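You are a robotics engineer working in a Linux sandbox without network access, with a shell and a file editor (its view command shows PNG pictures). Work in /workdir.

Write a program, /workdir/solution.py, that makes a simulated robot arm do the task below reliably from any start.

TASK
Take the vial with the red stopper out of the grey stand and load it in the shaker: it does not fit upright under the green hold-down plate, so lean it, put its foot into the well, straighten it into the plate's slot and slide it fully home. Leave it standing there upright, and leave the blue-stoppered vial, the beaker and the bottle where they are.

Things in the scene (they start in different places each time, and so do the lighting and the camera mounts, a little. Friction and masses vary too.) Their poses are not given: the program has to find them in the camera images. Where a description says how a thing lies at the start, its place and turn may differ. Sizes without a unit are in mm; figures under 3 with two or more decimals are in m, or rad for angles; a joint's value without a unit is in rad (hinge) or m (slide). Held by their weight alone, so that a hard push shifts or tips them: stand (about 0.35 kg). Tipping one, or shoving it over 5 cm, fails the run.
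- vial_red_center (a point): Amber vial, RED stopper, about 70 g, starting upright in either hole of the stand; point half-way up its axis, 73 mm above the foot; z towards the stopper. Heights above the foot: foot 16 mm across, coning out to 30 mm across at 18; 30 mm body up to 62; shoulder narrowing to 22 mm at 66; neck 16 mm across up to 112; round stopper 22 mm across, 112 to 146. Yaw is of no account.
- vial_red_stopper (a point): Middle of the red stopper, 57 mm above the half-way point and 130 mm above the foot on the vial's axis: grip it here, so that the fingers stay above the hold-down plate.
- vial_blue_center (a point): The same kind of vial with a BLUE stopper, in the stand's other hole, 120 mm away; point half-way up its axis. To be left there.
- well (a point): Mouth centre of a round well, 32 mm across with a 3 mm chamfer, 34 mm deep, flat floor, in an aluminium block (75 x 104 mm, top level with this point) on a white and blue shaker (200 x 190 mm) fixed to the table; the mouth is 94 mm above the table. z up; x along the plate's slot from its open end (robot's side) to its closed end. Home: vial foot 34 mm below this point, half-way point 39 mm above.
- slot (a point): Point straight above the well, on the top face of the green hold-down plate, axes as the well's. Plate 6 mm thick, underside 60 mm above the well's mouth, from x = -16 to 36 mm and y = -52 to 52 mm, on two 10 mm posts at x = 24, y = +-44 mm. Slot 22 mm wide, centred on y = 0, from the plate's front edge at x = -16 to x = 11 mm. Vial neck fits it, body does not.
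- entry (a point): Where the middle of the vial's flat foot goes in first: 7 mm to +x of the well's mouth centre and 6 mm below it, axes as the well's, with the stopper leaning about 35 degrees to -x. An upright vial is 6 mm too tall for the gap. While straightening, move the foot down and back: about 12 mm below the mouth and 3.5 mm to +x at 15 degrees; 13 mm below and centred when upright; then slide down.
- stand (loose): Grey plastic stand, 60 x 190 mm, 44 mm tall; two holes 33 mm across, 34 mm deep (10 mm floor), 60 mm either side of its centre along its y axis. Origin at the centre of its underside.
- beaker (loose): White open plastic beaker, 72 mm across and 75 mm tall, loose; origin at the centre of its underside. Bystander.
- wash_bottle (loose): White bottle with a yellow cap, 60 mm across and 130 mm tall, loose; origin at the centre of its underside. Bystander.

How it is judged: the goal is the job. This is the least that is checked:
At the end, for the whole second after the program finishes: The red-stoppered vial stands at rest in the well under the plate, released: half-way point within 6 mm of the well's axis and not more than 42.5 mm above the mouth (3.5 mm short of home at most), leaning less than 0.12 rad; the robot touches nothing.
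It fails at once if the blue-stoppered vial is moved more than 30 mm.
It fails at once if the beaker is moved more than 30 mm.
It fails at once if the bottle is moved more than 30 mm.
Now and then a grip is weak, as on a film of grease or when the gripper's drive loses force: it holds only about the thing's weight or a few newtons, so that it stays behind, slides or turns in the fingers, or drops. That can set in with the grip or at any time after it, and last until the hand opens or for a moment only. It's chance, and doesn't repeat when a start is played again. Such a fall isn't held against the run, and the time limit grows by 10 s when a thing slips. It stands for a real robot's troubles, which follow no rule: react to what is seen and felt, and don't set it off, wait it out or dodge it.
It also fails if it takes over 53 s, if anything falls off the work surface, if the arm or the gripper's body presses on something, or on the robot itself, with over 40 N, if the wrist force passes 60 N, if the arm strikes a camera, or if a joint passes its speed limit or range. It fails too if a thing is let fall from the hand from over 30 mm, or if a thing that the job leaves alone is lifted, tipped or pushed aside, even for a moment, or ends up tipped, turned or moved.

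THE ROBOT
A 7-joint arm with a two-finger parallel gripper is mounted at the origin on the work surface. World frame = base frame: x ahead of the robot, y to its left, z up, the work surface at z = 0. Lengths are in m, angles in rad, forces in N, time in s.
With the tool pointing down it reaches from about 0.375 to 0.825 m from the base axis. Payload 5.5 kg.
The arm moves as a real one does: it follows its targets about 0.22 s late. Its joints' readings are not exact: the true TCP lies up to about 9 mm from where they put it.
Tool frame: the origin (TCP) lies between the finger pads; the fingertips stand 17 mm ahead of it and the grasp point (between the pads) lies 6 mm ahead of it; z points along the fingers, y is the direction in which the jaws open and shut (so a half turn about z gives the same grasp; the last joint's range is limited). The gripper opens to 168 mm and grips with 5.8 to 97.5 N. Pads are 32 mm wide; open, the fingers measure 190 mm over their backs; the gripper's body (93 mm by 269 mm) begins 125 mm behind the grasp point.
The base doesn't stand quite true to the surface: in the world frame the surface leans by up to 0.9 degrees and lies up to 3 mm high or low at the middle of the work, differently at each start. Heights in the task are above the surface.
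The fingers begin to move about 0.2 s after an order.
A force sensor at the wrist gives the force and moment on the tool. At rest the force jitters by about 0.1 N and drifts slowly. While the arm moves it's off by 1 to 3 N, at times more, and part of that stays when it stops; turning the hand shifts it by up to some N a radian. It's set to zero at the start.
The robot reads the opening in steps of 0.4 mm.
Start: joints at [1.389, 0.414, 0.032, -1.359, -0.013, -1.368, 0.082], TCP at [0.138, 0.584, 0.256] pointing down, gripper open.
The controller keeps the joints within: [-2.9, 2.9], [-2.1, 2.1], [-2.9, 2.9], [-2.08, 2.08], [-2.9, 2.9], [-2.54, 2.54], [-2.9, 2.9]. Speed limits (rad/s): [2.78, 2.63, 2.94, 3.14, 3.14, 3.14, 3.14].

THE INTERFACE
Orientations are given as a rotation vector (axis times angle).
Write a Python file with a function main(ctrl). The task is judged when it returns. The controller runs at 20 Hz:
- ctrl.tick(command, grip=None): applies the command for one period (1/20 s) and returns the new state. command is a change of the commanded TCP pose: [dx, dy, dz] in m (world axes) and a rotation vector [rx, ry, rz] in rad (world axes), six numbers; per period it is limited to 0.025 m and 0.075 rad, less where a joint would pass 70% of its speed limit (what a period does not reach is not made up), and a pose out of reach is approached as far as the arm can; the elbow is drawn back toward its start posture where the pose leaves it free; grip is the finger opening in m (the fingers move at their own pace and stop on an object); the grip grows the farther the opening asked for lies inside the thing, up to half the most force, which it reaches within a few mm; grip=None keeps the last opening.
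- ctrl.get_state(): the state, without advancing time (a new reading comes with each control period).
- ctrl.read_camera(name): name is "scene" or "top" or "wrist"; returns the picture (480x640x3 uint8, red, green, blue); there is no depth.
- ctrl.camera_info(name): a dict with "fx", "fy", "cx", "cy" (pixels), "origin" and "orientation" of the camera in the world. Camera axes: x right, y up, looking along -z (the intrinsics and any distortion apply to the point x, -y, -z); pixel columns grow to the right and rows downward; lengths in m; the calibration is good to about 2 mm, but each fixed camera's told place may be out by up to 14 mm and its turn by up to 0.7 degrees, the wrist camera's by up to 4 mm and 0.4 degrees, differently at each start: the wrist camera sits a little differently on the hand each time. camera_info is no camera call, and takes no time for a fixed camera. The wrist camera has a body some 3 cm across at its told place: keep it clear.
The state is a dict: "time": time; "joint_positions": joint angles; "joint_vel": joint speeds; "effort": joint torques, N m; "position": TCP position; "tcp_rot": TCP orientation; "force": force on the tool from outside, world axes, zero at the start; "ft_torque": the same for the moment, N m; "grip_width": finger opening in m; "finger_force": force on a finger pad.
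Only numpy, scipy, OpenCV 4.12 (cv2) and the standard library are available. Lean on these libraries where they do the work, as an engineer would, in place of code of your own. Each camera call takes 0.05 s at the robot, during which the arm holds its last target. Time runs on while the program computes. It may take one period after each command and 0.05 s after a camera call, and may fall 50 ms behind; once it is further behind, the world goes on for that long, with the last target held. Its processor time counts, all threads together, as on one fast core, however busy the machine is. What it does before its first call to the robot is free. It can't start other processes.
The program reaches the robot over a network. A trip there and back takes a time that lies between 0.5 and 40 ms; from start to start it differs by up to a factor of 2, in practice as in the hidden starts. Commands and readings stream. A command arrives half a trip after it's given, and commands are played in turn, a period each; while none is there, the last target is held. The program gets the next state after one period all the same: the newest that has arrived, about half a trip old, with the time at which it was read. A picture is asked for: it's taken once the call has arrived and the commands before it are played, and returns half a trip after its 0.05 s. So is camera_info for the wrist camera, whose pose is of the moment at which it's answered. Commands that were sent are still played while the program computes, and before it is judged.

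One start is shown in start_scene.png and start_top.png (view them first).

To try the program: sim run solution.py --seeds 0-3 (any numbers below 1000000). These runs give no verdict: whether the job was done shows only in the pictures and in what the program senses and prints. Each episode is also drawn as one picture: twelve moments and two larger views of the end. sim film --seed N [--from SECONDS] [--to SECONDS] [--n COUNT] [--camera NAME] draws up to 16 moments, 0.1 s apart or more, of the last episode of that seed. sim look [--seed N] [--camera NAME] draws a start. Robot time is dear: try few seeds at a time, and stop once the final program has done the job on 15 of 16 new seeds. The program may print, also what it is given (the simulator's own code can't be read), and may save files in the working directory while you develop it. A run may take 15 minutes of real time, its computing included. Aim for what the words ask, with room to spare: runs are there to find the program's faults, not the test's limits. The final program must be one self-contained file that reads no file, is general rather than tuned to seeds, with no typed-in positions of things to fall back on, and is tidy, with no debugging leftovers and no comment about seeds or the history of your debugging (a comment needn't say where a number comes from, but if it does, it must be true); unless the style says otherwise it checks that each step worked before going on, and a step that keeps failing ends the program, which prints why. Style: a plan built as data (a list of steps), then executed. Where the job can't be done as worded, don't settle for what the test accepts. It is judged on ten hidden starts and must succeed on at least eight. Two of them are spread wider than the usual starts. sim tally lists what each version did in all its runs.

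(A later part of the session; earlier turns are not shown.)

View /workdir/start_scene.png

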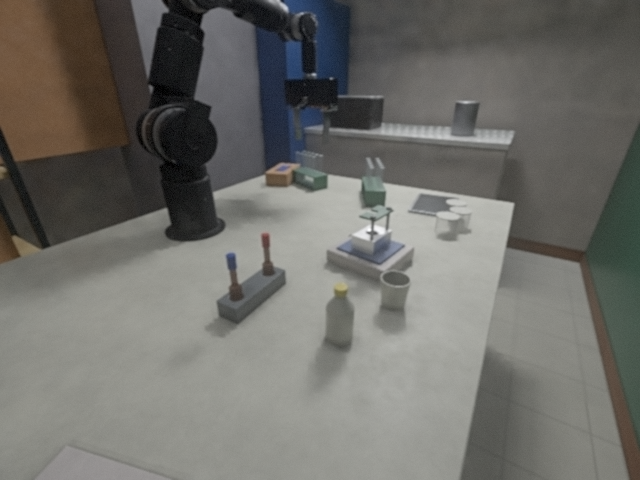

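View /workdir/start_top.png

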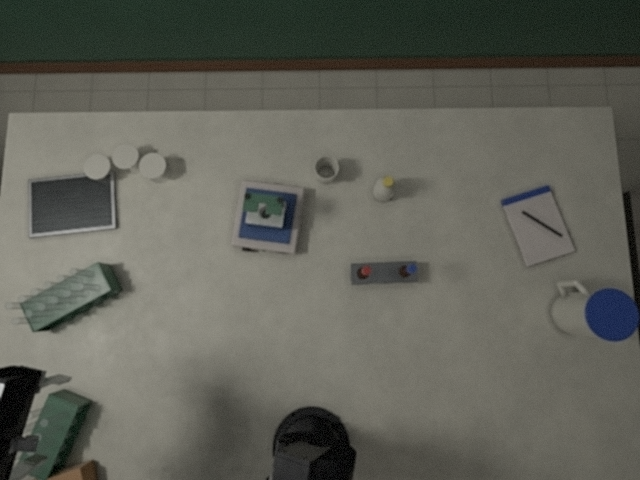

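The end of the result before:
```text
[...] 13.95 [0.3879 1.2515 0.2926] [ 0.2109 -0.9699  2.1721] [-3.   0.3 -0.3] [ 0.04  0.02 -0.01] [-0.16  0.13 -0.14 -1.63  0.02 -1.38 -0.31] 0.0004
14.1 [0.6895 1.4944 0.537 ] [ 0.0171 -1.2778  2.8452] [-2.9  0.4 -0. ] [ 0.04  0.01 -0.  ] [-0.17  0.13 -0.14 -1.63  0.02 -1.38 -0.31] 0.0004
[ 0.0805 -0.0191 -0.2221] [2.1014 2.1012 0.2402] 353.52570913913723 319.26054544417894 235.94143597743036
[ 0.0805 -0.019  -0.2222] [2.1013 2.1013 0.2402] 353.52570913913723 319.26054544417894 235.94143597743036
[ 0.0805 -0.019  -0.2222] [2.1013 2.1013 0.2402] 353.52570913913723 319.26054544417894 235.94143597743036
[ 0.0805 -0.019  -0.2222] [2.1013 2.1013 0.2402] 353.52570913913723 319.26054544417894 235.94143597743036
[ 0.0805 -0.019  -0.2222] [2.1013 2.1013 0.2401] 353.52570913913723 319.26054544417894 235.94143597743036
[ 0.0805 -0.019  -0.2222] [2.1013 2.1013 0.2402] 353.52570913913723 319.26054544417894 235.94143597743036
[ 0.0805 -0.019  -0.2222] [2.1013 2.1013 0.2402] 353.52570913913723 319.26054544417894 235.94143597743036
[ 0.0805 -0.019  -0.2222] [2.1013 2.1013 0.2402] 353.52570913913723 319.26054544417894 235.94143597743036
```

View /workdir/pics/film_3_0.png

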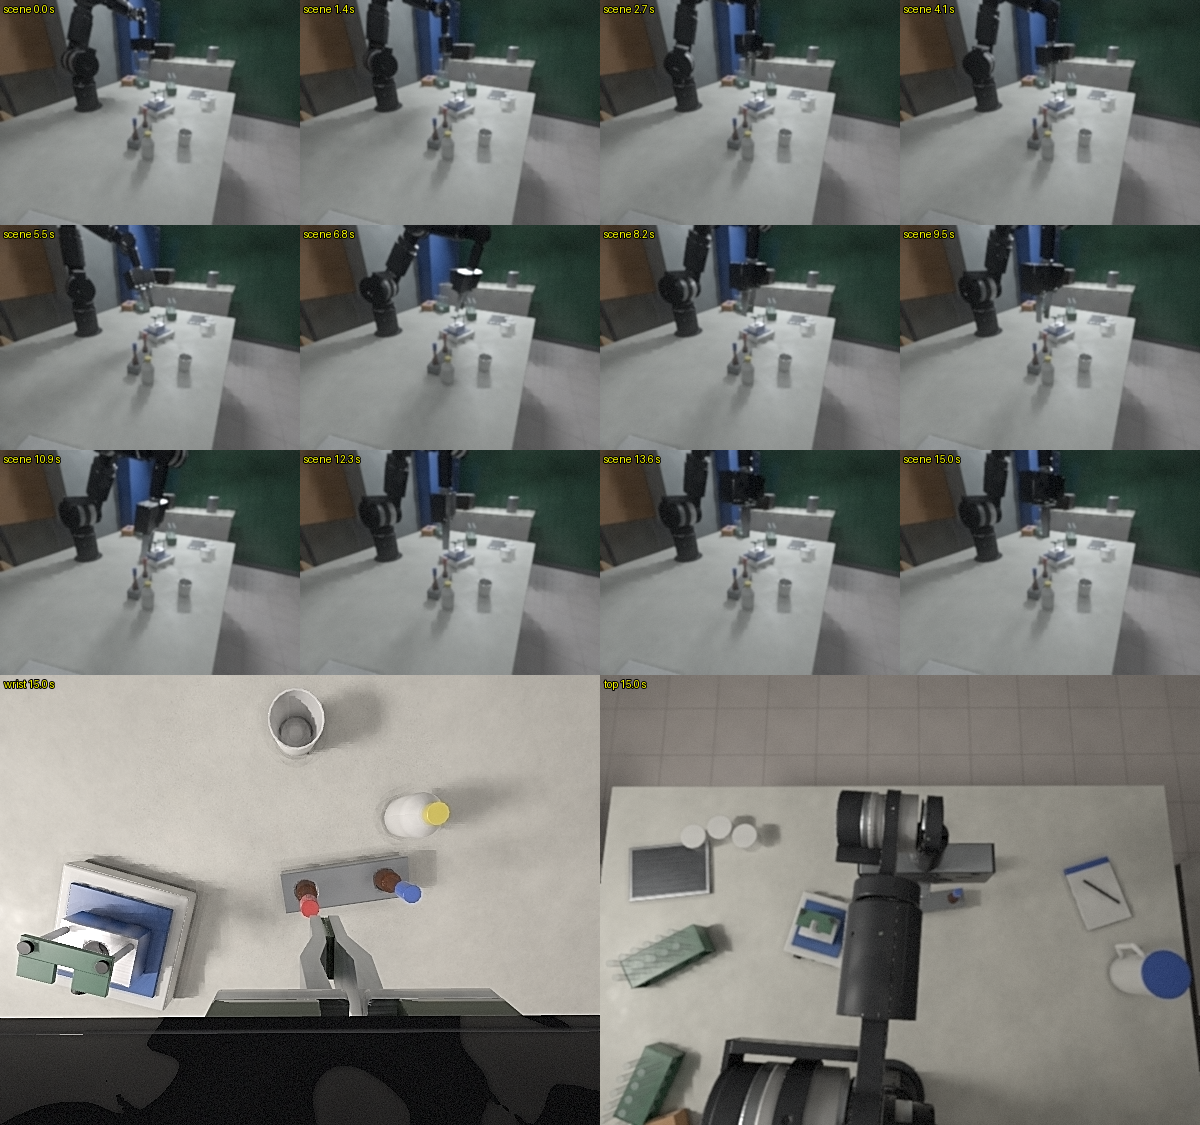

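```bash
cd /workdir; cat > kin2.py <<'E'
import pickle,glob,numpy as np
from scipy.spatial.transform import Rotation as R
from scipy.optimize import least_squares
np.set_printoptions(precision=4,suppress=True,linewidth=200)
log,pics=pickle.load(open(sorted(glob.glob('data/p1*'))[0],'rb'))
q=np.array([l[2]['joint_positions'] for l in log]);p=np.array([l[2]['position'] for l in log])
sg=(1,1,1,-1,1,-1,1)
M=R.identity(len(q));A=[]
for j,ax in enumerate('zyzyzyz'):
    M=M*R.from_euler(ax,q[:,j]*sg[j]);A.append(M.as_matrix())
names=[(0,2),(0,0),(0,1),(2,2),(2,0),(2,1),(4,2),(4,0),(4,1),(6,2),(6,0),(6,1),(1,0),(3,0),(5,0)]
X=np.stack([A[j][:,:,k].ravel() for j,k in names],1)
x=np.linalg.lstsq(X,p.ravel(),rcond=None)[0];print(list(zip(names,x.round(5))),np.abs(X@x-p.ravel()).max())
E
python3 kin2.py
python3 -c "
import pickle,glob,cv2,numpy as np
log,pics=pickle.load(open(glob.glob('data/p1*')[0],'rb'))
c=lambda k,x,y:cv2.resize(pics[k][2][y:y+200,x:x+220,::-1],None,fx=4,fy=4,interpolation=cv2.INTER_CUBIC)
cv2.imwrite('m.png',np.vstack([np.hstack([c(3,250,60),c(5,250,120)]),np.hstack([c(7,180,120),c(10,250,170)])]))
"
```

View /workdir/m.png

```text
[((0, 2), np.float64(0.33498)), ((0, 0), np.float64(0.0)), ((0, 1), np.float64(0.0998)), ((2, 2), np.float64(0.47196)), ((2, 0), np.float64(-0.0)), ((2, 1), np.float64(-0.08268)), ((4, 2), np.float64(0.4137)), ((4, 0), np.float64(-0.0)), ((4, 1), np.float64(-0.05984)), ((6, 2), np.float64(0.42735)), ((6, 0), np.float64(-0.0)), ((6, 1), np.float64(-0.0)), ((1, 0), np.float64(-0.0)), ((3, 0), np.float64(0.0)), ((5, 0), np.float64(-0.0))] 1.2212453270876722e-15
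```

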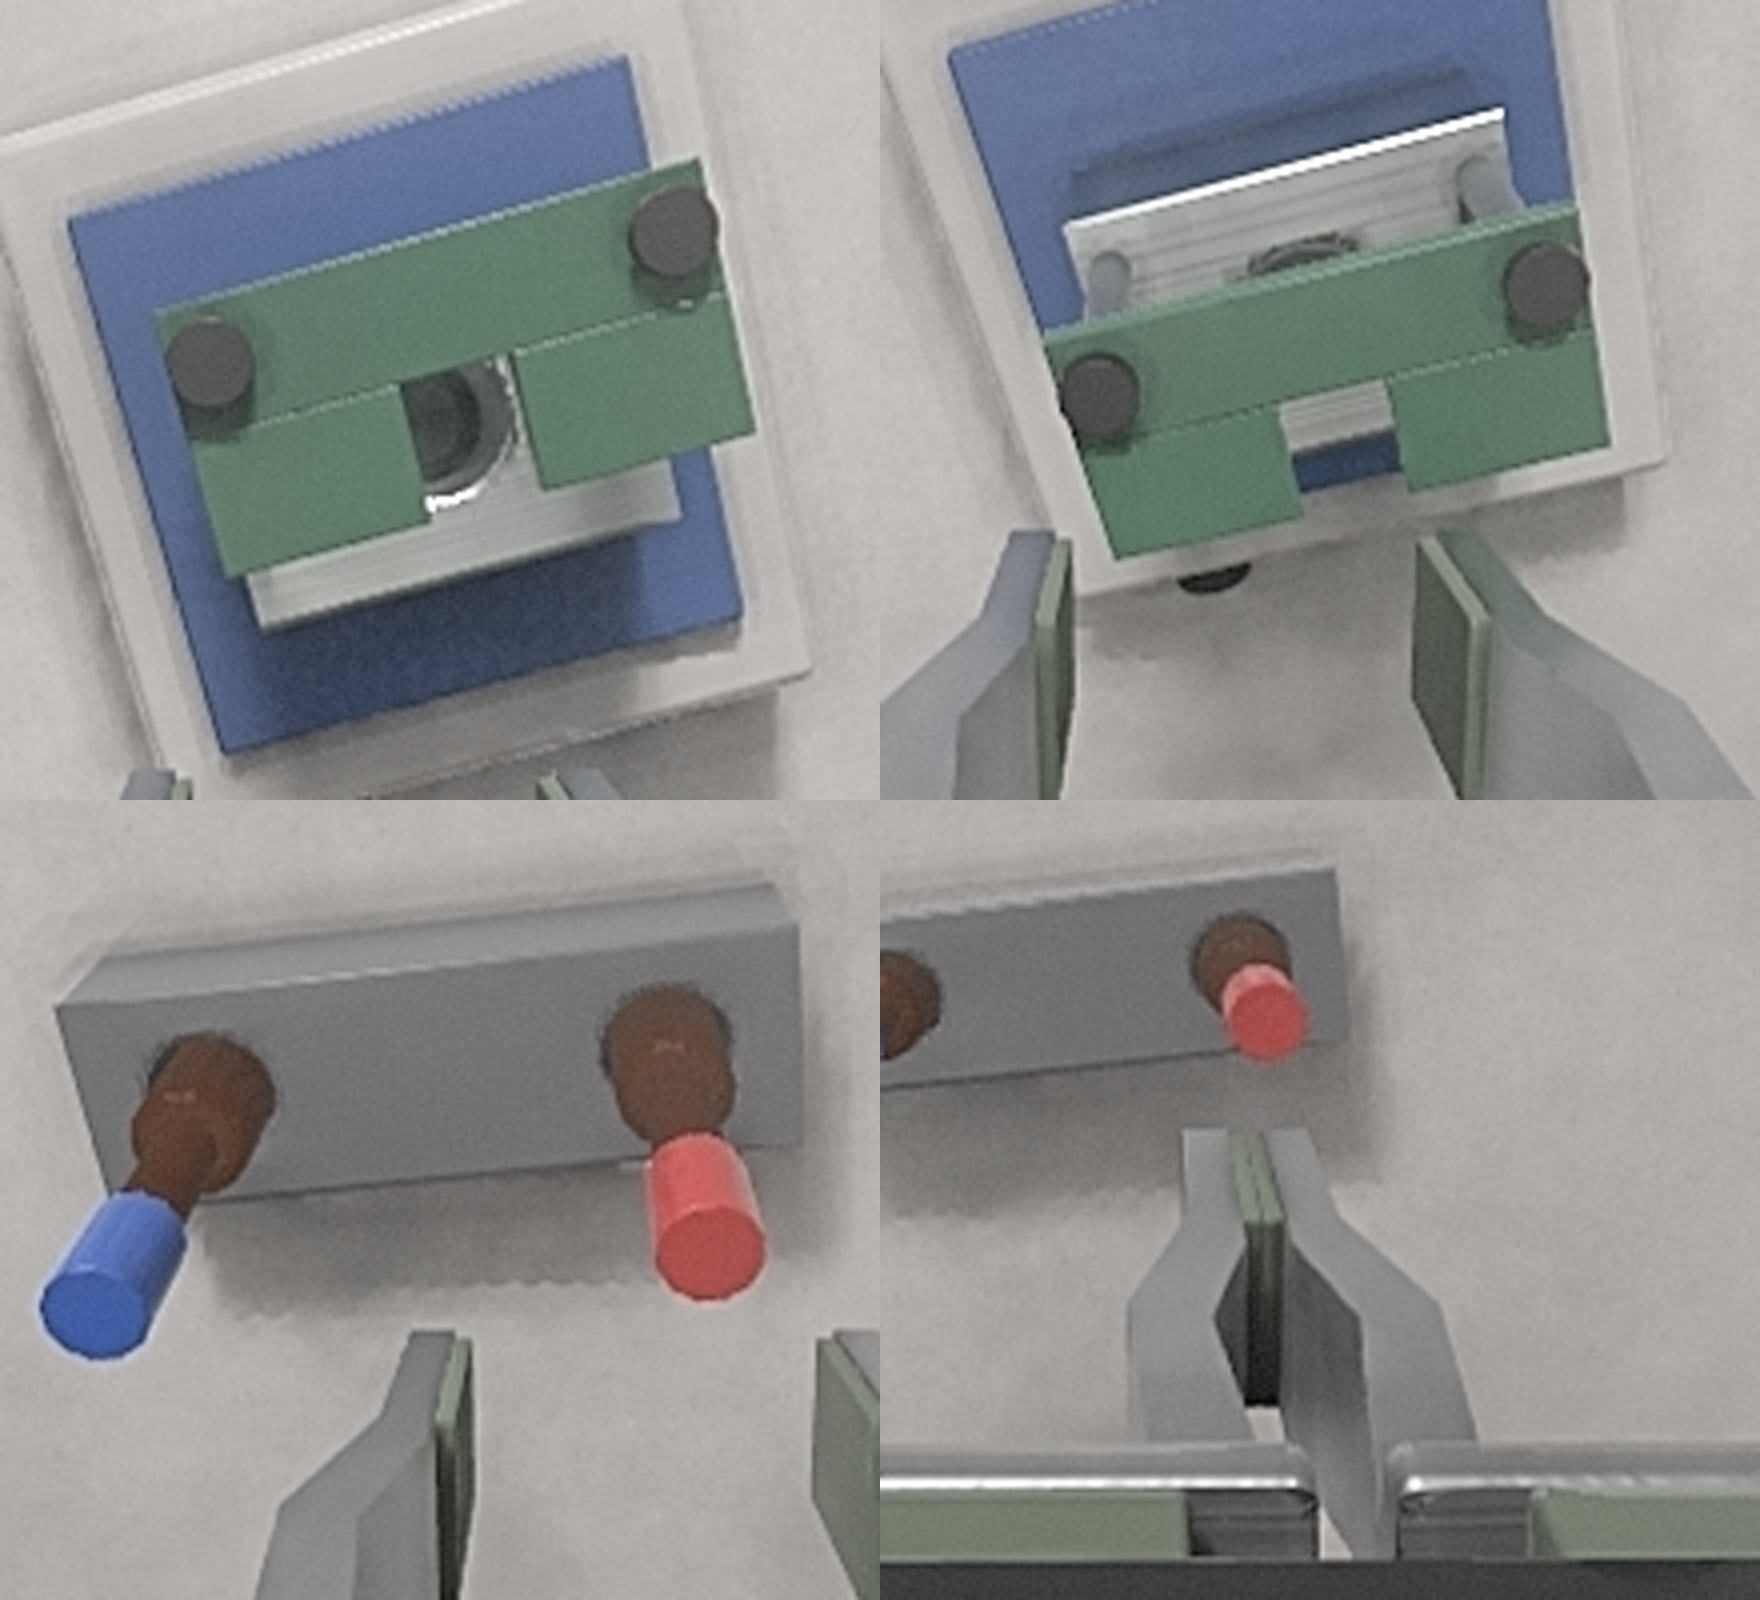

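```bash
cd /workdir; cat > clear.py <<'E'
import numpy as np
prof=np.array([(0,0),(8,0),(15,18),(15,62),(11,66),(8,66),(8,112)],float)
pp=np.vstack([np.linspace(a,b,int(np.linalg.norm(b-a))+2) for a,b in zip(prof,prof[1:])])
an=np.linspace(0,2*np.pi,48,endpoint=False)
V=np.stack([np.outer(pp[:,0],np.cos(an)),np.outer(pp[:,0],np.sin(an)),np.outer(pp[:,1],an*0+1)],-1).reshape(-1,3)
def box(P,lo,hi):
    d=np.maximum(np.array(lo)-P,P-np.array(hi));return np.linalg.norm(np.maximum(d,0),axis=1)+np.minimum(d.max(1),0)
def seg(r,z,a,b):
    a=np.array(a,float);b=np.array(b,float);P=np.c_[r,z]-a;t=np.clip(P@(b-a)/((b-a)@(b-a)),0,1);return np.linalg.norm(P-t[:,None]*(b-a),axis=1)
def clr(th,x,z,y=0):
    c,s=np.cos(np.radians(th)),np.sin(np.radians(th))
    P=np.c_[V[:,0]*c-V[:,2]*s+x,V[:,1]+y,V[:,0]*s+V[:,2]*c+z]
    r=np.hypot(P[:,0],P[:,1]);Z=P[:,2]
    d=np.minimum.reduce([seg(r,Z,(16,-34),(16,-3)),seg(r,Z,(16,-3),(19,0)),seg(r,Z,(19,0),(99,0))])
    d=np.where((Z<0)&(r>16)&(r-Z>19),-d,d)
    p=np.minimum.reduce([box(P,(-16,11,60),(36,52,66)),box(P,(-16,-52,60),(36,-11,66)),box(P,(11,-52,60),(36,52,66))])
    return d.min(),p.min()
if __name__=="__main__":
  for th in (40,35,30,25,20,15,10,5,0):
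    b=max((min(clr(th,x,z)),x,z) for x in np.arange(-2,14,.5) for z in np.arange(-14,3,.5));print(th,b,np.round(clr(th,*b[1:]),1))
  for th in (35,30,27,25):
    print(th,[(z,*np.round(max((min(clr(th,x,z)),x) for x in np.arange(-30,14,.5)),1).tolist()) for z in (30,20,12,8,4,0,-3,-6,-9)])
E
python3 clear.py
python3 -c "
import pickle,glob,cv2,numpy as np
d=pickle.load(open(glob.glob('data/p0*')[0],'rb'));a=d['wrist'][0][...,::-1];b=cv2.imread('pics/look_4.png')
c=lambda im,x,y:cv2.resize(im[y:y+100,x:x+100],None,fx=8,fy=8,interpolation=cv2.INTER_CUBIC)
cv2.imwrite('m.png',np.vstack([np.hstack([c(i,150,240),c(i,440,240)]) for i in (a,b)]))
"
```

View /workdir/m.png

```text
40 (np.float64(7.249531583200767), np.float64(7.0), np.float64(2.5)) [7.2 7.3]
35 (np.float64(6.299021426603871), np.float64(2.0), np.float64(2.5)) [6.3 6.3]
30 (np.float64(5.0560996884537275), np.float64(-2.0), np.float64(2.5)) [5.1 5.1]
25 (np.float64(4.222968664095297), np.float64(4.5), np.float64(-6.0)) [4.3 4.2]
20 (np.float64(3.9495344696231265), np.float64(4.0), np.float64(-8.5)) [4.  3.9]
15 (np.float64(3.075988761926263), np.float64(1.0), np.float64(-8.0)) [3.3 3.1]
10 (np.float64(3.0), np.float64(4.0), np.float64(-9.0)) [3.2 3. ]
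5 (np.float64(3.0), np.float64(3.0), np.float64(-9.0)) [3.4 3. ]
0 (np.float64(3.0), np.float64(0.0), np.float64(-9.0)) [5.3 3. ]
35 [(30, 15.8, -30.0), (20, 15.4, -23.0), (12, 8.6, -8.0), (8, 7.5, -4.0), (4, 6.6, 0.5), (0, 5.6, 4.5), (-3, 4.3, 7.0), (-6, 2.5, 7.0), (-9, 1.3, 8.0)]
30 [(30, 14.3, -30.0), (20, 16.0, -26.5), (12, 8.0, -12.0), (8, 6.3, -7.0), (4, 5.4, -3.5), (0, 4.4, 0.0), (-3, 4.0, 3.5), (-6, 3.3, 5.5), (-9, 2.1, 7.0)]
27 [(30, 13.3, -30.0), (20, 16.4, -29.0), (12, 8.4, -15.0), (8, 5.3, -8.5), (4, 4.5, -5.5), (0, 3.5, -2.5), (-3, 3.2, 0.5), (-6, 3.9, 5.0), (-9, 2.6, 6.0)]
25 [(30, 12.7, -30.0), (20, 16.6, -30.0), (12, 8.6, -17.0), (8, 4.9, -10.0), (4, 3.7, -7.0), (0, 2.9, -4.0), (-3, 2.6, -1.0), (-6, 4.2, 4.5), (-9, 3.0, 5.5)]
```

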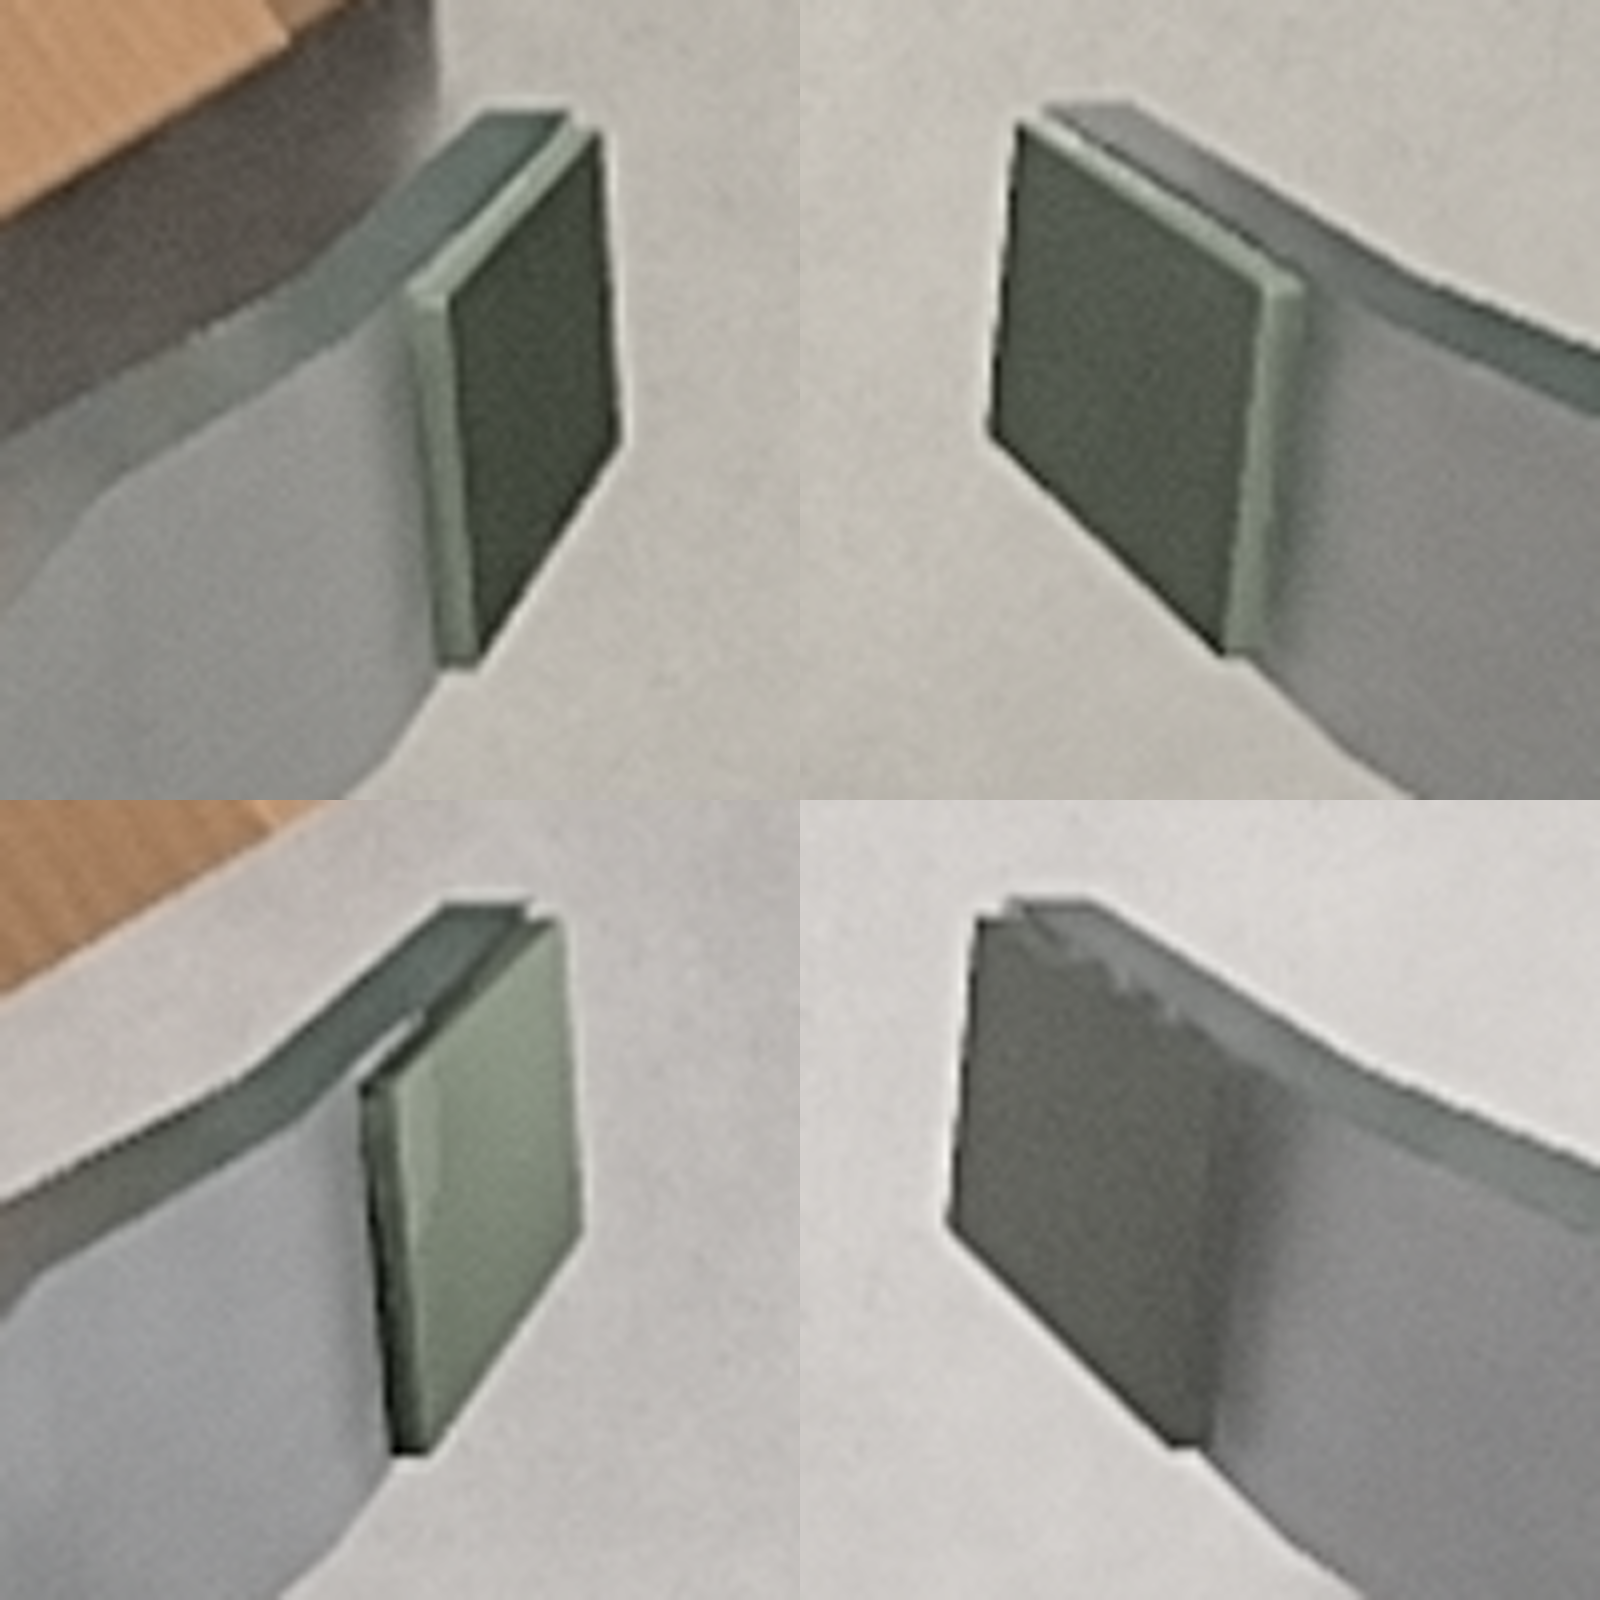

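```bash
cd /workdir; cat > vis.py <<'E'
import cv2
import numpy as np
from scipy.spatial.transform import Rotation

cv2.setNumThreads(1)
MM = 1e-3
UP = np.array([0.0, 0.0, 1.0])


# ---------------------------------------------------------------- geometry

def unit(v):
    return v / np.linalg.norm(v)


def turn(axis, angle):
    return Rotation.from_euler(axis, angle).as_matrix()


def rotvec(matrix):
    return Rotation.from_matrix(matrix).as_rotvec()


def angle_between(a, b):
    return float(np.arccos(np.clip(unit(a) @ unit(b), -1, 1)))


class Pose:
    """A rigid frame: `a * b` chains frames, `a(points)` maps points out of one."""

    def __init__(self, p=(0, 0, 0), R=np.eye(3)):
        self.p, self.R = np.array(p, float), R

    @staticmethod
    def from_rotvec(p, vector):
        return Pose(p, Rotation.from_rotvec(np.array(vector)).as_matrix())

    def __call__(self, points):
        return np.asarray(points) @ self.R.T + self.p

    def __mul__(self, other):
        return Pose(self(other.p), self.R @ other.R)

    @property
    def z(self):
        return self.R[:, 2]

    def inv(self):
        return Pose(-self.p @ self.R, self.R.T)

    def shifted(self, offset):
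        return Pose(self.p + offset, self.R)

    def plus(self, change):
        """This frame after a shift and a turn (six numbers, parent's axes)."""
        return Pose(self.p + change[:3], Rotation.from_rotvec(change[3:]).as_matrix() @ self.R)

    def minus(self, other):
        return np.r_[self.p - other.p, rotvec(self.R @ other.R.T)]


def box(xs, ys, zs):
    return MM * np.array([(x, y, z) for x in xs for y in ys for z in zs], float)


def lathe(*rings, at=(0, 0)):
    """Corners of a round convex part, given its (height, radius) rings in mm."""
    a = np.linspace(0, 2 * np.pi, 32, endpoint=False)
    return MM * np.vstack([np.c_[at[0] + r * np.cos(a), at[1] + r * np.sin(a), np.full_like(a, z)]
                           for z, r in rings])


# Models are lists of convex parts: (corners, colour, layer). A part hides the outline of
# parts of its own or a lower layer; parts without a colour only hide.
DECK=[-70,70,-70,70,-40]
def shaker_model(D): return [
    (box(D[:2], D[2:4], (D[4]-D[5], D[4])), "blue", 0),
    (box((-37.5, 37.5), (-52, 52), (-40, 0)), None, 1),
    (box((-16, 36), (11, 52), (60, 66)), "green", 2),
    (box((-16, 36), (-52, -11), (60, 66)), "green", 2),
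    (box((11, 36), (-52, 52), (60, 66)), "green", 2),
    (lathe((66, 9), (75, 9), at=(24, 44)), None, 3),
    (lathe((66, 9), (75, 9), at=(24, -44)), None, 3),
]
VIAL = [                                        # origin at the foot
    (lathe((0, 8), (18, 15), (62, 15), (66, 11)), "warm", 0),
    (lathe((66, 8), (112, 8)), "warm", 0),
    (lathe((112, 11), (146, 11)), "warm", 0),
]


# ---------------------------------------------------------------- vision

class View:
    """A picture with its camera (pose axes: x right, y down, z ahead)."""

    def __init__(self, picture, info, pose=None):
        self.f = np.array([info["fx"], info["fy"]])
        self.c = np.array([info["cx"], info["cy"]])
        self.pose = pose or camera_pose(info)
        sample = picture[::8, ::8].reshape(-1, 3).astype(np.float32)
        light = sample.sum(1)
        white = np.median(sample[light >= np.median(light)], axis=0)
        self.rgb = picture.astype(np.float32) * (white.mean() / white)

    def project(self, points):
        q = self.pose.inv()(points)
        return q[..., :2] / q[..., 2:] * self.f + self.c

    def rays(self, pixels):
        q = (np.asarray(pixels, float) - self.c) / self.f
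        return np.concatenate([q, np.ones_like(q[..., :1])], -1) @ self.pose.R.T

    def on_level(self, pixels, height):
        d = self.rays(pixels)
        return self.pose.p + d * (height - self.pose.p[2]) / d[..., 2:]


def camera_pose(info):
    return Pose.from_rotvec(info["origin"], info["orientation"]) * Pose(R=np.diag([1.0, -1, -1]))


def is_colour(rgb, colour):
    r, g, b = rgb[..., 0], rgb[..., 1], rgb[..., 2]
    if colour == "green":
        return g - np.maximum(r, b) > 0.11 * g + 1
    if colour == "blue":
        return b - np.maximum(r, g) > 0.16 * b + 2
    if colour == "warm":
        return r - np.maximum(g, b) > 0.2 * r + 2
    if colour == "red":
        return (r - g > 0.3 * r + 5) & (g - b < 0.15 * (r - b))


def outline(model, pose, view):
    """Points on the model's outline in a view: model points, outward normals, colours."""
    pixels = [view.project(pose(corners)).astype(np.float32) for corners, _, _ in model]
    hulls = [cv2.convexHull(px, returnPoints=False).ravel() for px in pixels]
    sides = []
    for px, hull in zip(pixels, hulls):
        along = px[np.roll(hull, -1)] - px[hull]
        length = np.linalg.norm(along, axis=1) + 1e-9
        normal = np.c_[along[:, 1], -along[:, 0]] / length[:, None]
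        sides.append((length, normal, (normal * px[hull]).sum(1)))
    points, normals, colours = [], [], []
    for k, (corners, colour, layer) in enumerate(model):
        if colour is None:
            continue
        length, normal, _ = sides[k]
        ends = np.cumsum(length)
        at = np.arange(0.5, ends[-1] - 0.01, 2.0)
        side = np.searchsorted(ends, at)
        share = (1 - (ends[side] - at) / length[side])[:, None]
        X = corners[hulls[k]][side] * (1 - share) + corners[np.roll(hulls[k], -1)][side] * share
        px = view.project(pose(X))
        keep = np.ones(len(X), bool)
        for j, (_, other_normal, offset) in enumerate(sides):
            if j != k and model[j][2] >= layer:
                outside = px + 2 * normal[side]
                keep &= (outside @ other_normal.T - offset).max(1) > 1.0
        points.append(X[keep])
        normals.append(normal[side][keep])
        colours += [colour] * keep.sum()
    return np.vstack(points), np.vstack(normals), np.array(colours)

MODE=0
def find_edges(view, pixels, normals, colours, reach):
    """How far along each normal the colour really ends (px), NaN where it is not seen to."""
    steps = np.arange(-reach - 3.5, reach + 3.75, 0.5)
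    grid = (pixels[:, None] + steps[:, None] * normals[:, None]).astype(np.float32)
    rgb = cv2.remap(view.rgb, grid, None, cv2.INTER_LINEAR, borderMode=cv2.BORDER_REPLICATE)
    inside = np.zeros(rgb.shape[:2], bool)
    for colour in set(colours):
        rows = colours == colour
        if colour == "dark":
            light = rgb[rows].sum(2)
            inside[rows] = light < 0.87 * light[:, -3:].mean(1, keepdims=True)
        else:
            inside[rows] = is_colour(rgb[rows], colour)
    i = np.arange(7, len(steps) - 7)
    ends = inside[:, i] & inside[:, i - 4] & ~inside[:, i + 1] & ~inside[:, i + 5]
    nearest = i[np.where(ends, np.abs(steps[i]), np.inf).argmin(1)]
    window = np.take_along_axis(rgb, (nearest[:, None] + np.arange(-6, 7))[..., None], axis=1)
    if MODE==1: window=window-window.mean(2,keepdims=True)*(colours!='dark')[:,None,None]
    inner, outer = window[:, :2].mean(1), window[:, -2:].mean(1)
    contrast = inner - outer
    cover = ((window[:, 2:-2] - outer[:, None]) * contrast[:, None]).sum(2)
    cover /= (contrast ** 2).sum(1)[:, None] + 1e-6
    found = steps[nearest] - 2.25 + 0.5 * np.clip(cover, 0, 1).sum(1)
    return np.where(ends.any(1), found, np.nan)


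def fit(model, guess, views, spread, reaches=(8, 5, 3, 2), prior=None):
    """Fit a model's outline to the pictures. `spread` is the doubt (six numbers) about the
    prior pose. Returns the pose and, per outline point, whether the picture confirms it."""
    pose, prior, spread = guess, prior or guess, np.asarray(spread, float)
    for reach in reaches:
        rows, gaps = [], []
        for view in views:
            X, normals, colours = outline(model, pose, view)
            world = pose(X)
            pixels = view.project(world)
            gaps.append(find_edges(view, pixels, normals, colours, reach))
            slope = np.stack([((view.project(world + 1e-5 * e) - pixels) * normals).sum(1) / 1e-5
                              for e in np.eye(3)], 1)
            rows.append(np.hstack([slope, np.cross(world - pose.p, slope)]))
        J, gap = np.vstack(rows), np.concatenate(gaps)
        seen = np.isfinite(gap)
        gap = np.nan_to_num(gap)
        step, pull = np.zeros(6), prior.minus(pose)
        for scale in np.geomspace(reach, max(0.4, reach / 6), 5):
            weight = seen / (1 + ((gap - J @ step) / scale) ** 2) ** 2
            step = np.linalg.solve(J.T * weight @ J + np.diag(spread ** -2),
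                                   J.T * weight @ gap + pull / spread ** 2)
        pose = pose.plus(step)
    global LAST; LAST=(np.where(seen,gap-J@step,np.nan),np.linalg.inv(J.T * weight @ J + np.diag(spread ** -2)))
    return pose, seen & (np.abs(gap - J @ step) < 1.0)
E
cat > t1.py <<'E'
import pickle,glob,time,vis
from vis import *
from scipy.optimize import least_squares
np.set_printoptions(precision=2,suppress=True,linewidth=200)
log,pics=pickle.load(open(glob.glob('data/p1*')[0],'rb'))
V=[View(p[2],p[3]) for p in pics]
def init(v):
    m=is_colour(v.rgb,'green').astype(np.uint8);m[:,:250]=0;m[255:]=0
    n,l,st,c=cv2.connectedComponentsWithStats(m);k=1+st[1:,4].argmax()
    P=v.on_level(np.argwhere(l==k)[:,::-1],.158)
    (x,y),(w,h),a=cv2.minAreaRect((P[:,:2]*1e3).astype(np.float32));a=np.radians(a+(90 if w>h else 0));a=(a+np.pi/2)%np.pi-np.pi/2
    return Pose([x/1e3,y/1e3,.094],turn('z',a))*Pose([-.01,0,0])
M=shaker_model([0,1,0,1,0,1])[1:]
for mode in (0,1):
  vis.MODE=mode;poses=[]
  for v in V[2:6]:
    t=time.time();p,ok=fit(M,init(v),[v],[.02]*3+[.01,.01,.1]);poses.append(p)
    print(p.p*1e3,np.degrees(rotvec(p.R)),ok.mean().round(2),np.nanmedian(np.abs(vis.LAST[0])),np.nanmean(vis.LAST[0]),np.sqrt(np.diag(vis.LAST[1]))*1e3,time.time()-t)
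# deck corners
C=[]
for v,p in zip(V[2:6],poses):
    m=is_colour(v.rgb,'blue').astype(np.uint8);px=np.argwhere(m)[:,::-1]
    for z in (-.03,-.04,-.05):
        P=p.inv()(v.on_level(px,p.p[2]+z))*1e3;P=P[(abs(P[:,:2])<100).all(1)];print(z,np.percentile(P[:,:2],[.3,99.7],axis=0).T.ravel())
E
python3 t1.py
```

```text
[457.23 301.17  94.42] [ 0.   -0.01 18.59] 0.04 0.5381746402439261 0.6069163078793978 [ 1.66  3.32 19.75 10.   10.   43.83] 0.07229185104370117
[482.96 243.98 108.33] [-0.   0.  22.1] 0.05 0.5967499178111401 -0.17641785608675337 [ 1.18  0.97  4.67  9.99  9.99 22.57] 0.023748397827148438
[456.11 299.25  96.4 ] [-0.   -0.01 15.23] 0.01 1.1132682564162188 0.10935966230033614 [ 1.72  1.1   5.57  9.99  9.99 98.67] 0.017139434814453125
[484.81 280.48  96.09] [ 0.02  0.02 15.82] 0.23 0.13529622854698853 -0.03359589201873407 [1.45 0.58 1.99 9.85 9.89 8.29] 0.021584510803222656
[458.1  303.66  93.21] [ 0.   -0.   16.57] 0.03 0.7587976185890942 -0.9403465212468335 [ 1.57  3.8  19.1  10.   10.   49.29] 0.018332719802856445
[483.51 242.71  94.16] [ 0.    0.   22.38] 0.05 0.5993996883531114 0.032729400838252466 [ 1.16  1.18 19.99 10.    9.99 25.36] 0.022783279418945312
[463.9  301.9   90.58] [ 0.01  0.   15.26] 0.01 0.49618010472379165 -0.6574423148612992 [19.17  5.96 13.96  9.99 10.   99.84] 0.016368865966796875
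[482.11 280.41  90.13] [-0.02  0.   16.04] 0.27 0.23769844010761054 -0.12382096890126429 [0.93 0.58 1.12 9.84 9.94 8.11] 0.016075849533081055
-0.03 [-57.38  85.81 -99.15  43.19]
-0.04 [-59.59  86.96 -99.62  44.14]
-0.05 [-61.64  88.13 -99.61  45.09]
-0.03 [-64.98  87.87 -39.8   99.8 ]
-0.04 [-67.73  89.3  -42.63  99.8 ]
-0.05 [-70.48  90.74 -45.47  99.81]
-0.03 [-64.02  76.74 -98.18  44.84]
-0.04 [-64.21  80.13 -99.67  45.25]
-0.05 [-64.4   83.54 -99.67  45.66]
-0.03 [-67.68  76.11 -71.67  70.98]
-0.04 [-73.74  74.15 -73.6   73.12]
-0.05 [-79.81  72.19 -75.53  75.27]
```

```bash
cd /workdir; python3 -c "
import pickle,glob
from vis import *
log,pics=pickle.load(open(glob.glob('data/p1*')[0],'rb'))
o=[]
for k in (2,3,5,7):
  v=View(pics[k][2],pics[k][3]);m=np.dstack([is_colour(v.rgb,'blue'),is_colour(v.rgb,'green'),is_colour(v.rgb,'warm')])*255;o.append(m.astype(np.uint8))
cv2.imwrite('m.png',np.vstack([np.hstack(o[:2]),np.hstack(o[2:])]))
print(pics[3][2][140,330],pics[3][2][190,320],pics[3][2][110,330],pics[7][2][185,345],pics[7][2][230,355],pics[7][2][210,355])
"
```

View /workdir/m.png

```text
[100 126 111] [ 98 124 107] [ 96 114 154] [104  76  65] [170  78  76] [200 100  98]
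```

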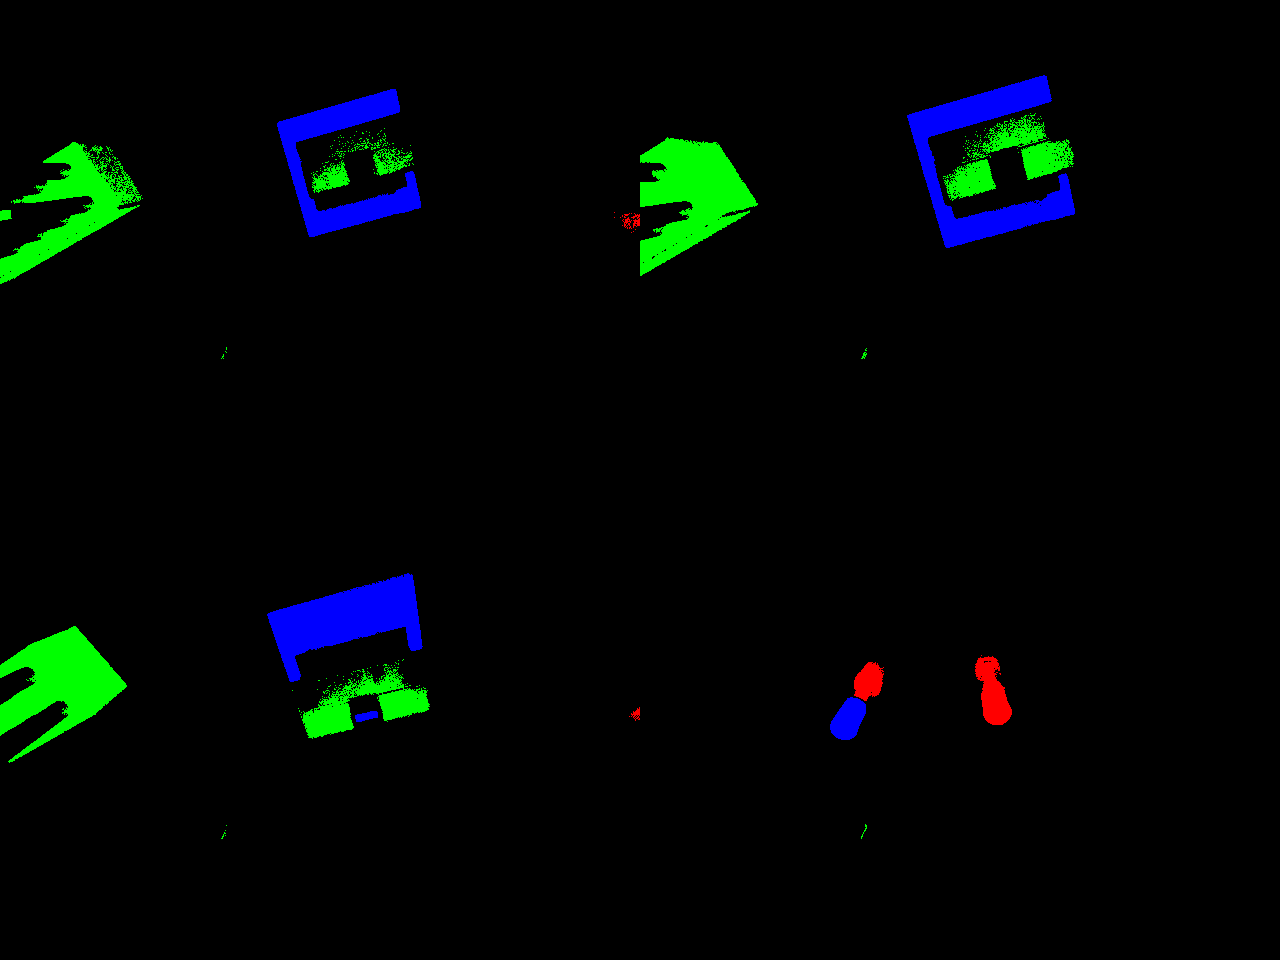

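```bash
cd /workdir; python3 - <<'E'
s=open('vis.py').read()
s=s.replace("return g - np.maximum(r, b) > 0.11 * g + 1","return (g - r > 0.1 * g + 1) & (g - b > 0.02 * g)").replace("> 0.2 * r + 2","> 0.12 * r + 2").replace("> 0.16 * b + 2","> 0.12 * b + 2")
open('vis.py','w').write(s)
E
python3 t1.py
```

```text
[481.96 277.64  86.87] [-0.1  -0.03 15.35] 0.79 0.33359743363360256 0.00994090931936498 [0.64 0.66 1.32 9.63 9.8  3.67] 0.08262157440185547
[482.52 277.75  87.27] [-0.22 -0.14 15.45] 0.8 0.3686685656956633 0.1439921691976289 [0.62 0.6  0.82 9.19 9.62 2.78] 0.015928983688354492
[483.58 276.84  89.22] [-0.13  0.1  15.38] 0.7 0.22607407960814724 0.040926112862781173 [0.76 0.57 1.13 9.   9.68 4.35] 0.014279603958129883
[484.24 280.38  95.68] [ 0.04  0.17 15.78] 0.79 0.27206329078131064 -0.3703897363664614 [0.66 0.49 0.55 7.94 7.99 4.99] 0.015436887741088867
[482.31 277.47  85.6 ] [-0.09 -0.05 15.5 ] 0.83 0.12014500501267425 0.07290134135228335 [0.65 0.64 1.21 9.64 9.81 3.08] 0.016987085342407227
[482.76 277.42  87.08] [-0.22 -0.   15.58] 0.84 0.14932658688694128 0.09675101218622717 [0.62 0.58 0.79 9.03 9.58 2.17] 0.018238067626953125
[487.41 274.27  79.39] [-0.18  0.05 15.4 ] 0.62 0.12665507983732288 0.0505184652596448 [0.84 0.6  1.23 9.45 9.92 4.2 ] 0.01625680923461914
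[483.84 280.27  94.11] [ 0.06  0.04 15.65] 0.91 0.2367528795350035 -0.12409204177127242 [0.65 0.51 0.54 8.25 7.59 4.63] 0.016129016876220703
-0.03 [-74.8   70.94 -69.98  75.72]
-0.04 [-76.98  72.1  -72.36  76.67]
-0.05 [-79.15  73.25 -74.75  77.62]
-0.03 [-74.28  70.39 -69.01  75.56]
-0.04 [-76.77  71.77 -71.74  76.69]
-0.05 [-79.26  73.14 -74.46  77.83]
-0.03 [-80.11  66.02 -69.24  78.58]
-0.04 [-80.3   69.41 -72.43  79.02]
-0.05 [-80.49  72.81 -75.62  79.46]
-0.03 [-67.37  75.67 -70.55  71.26]
-0.04 [-73.45  73.73 -72.53  73.38]
-0.05 [-79.53  71.78 -74.51  75.5 ]
```

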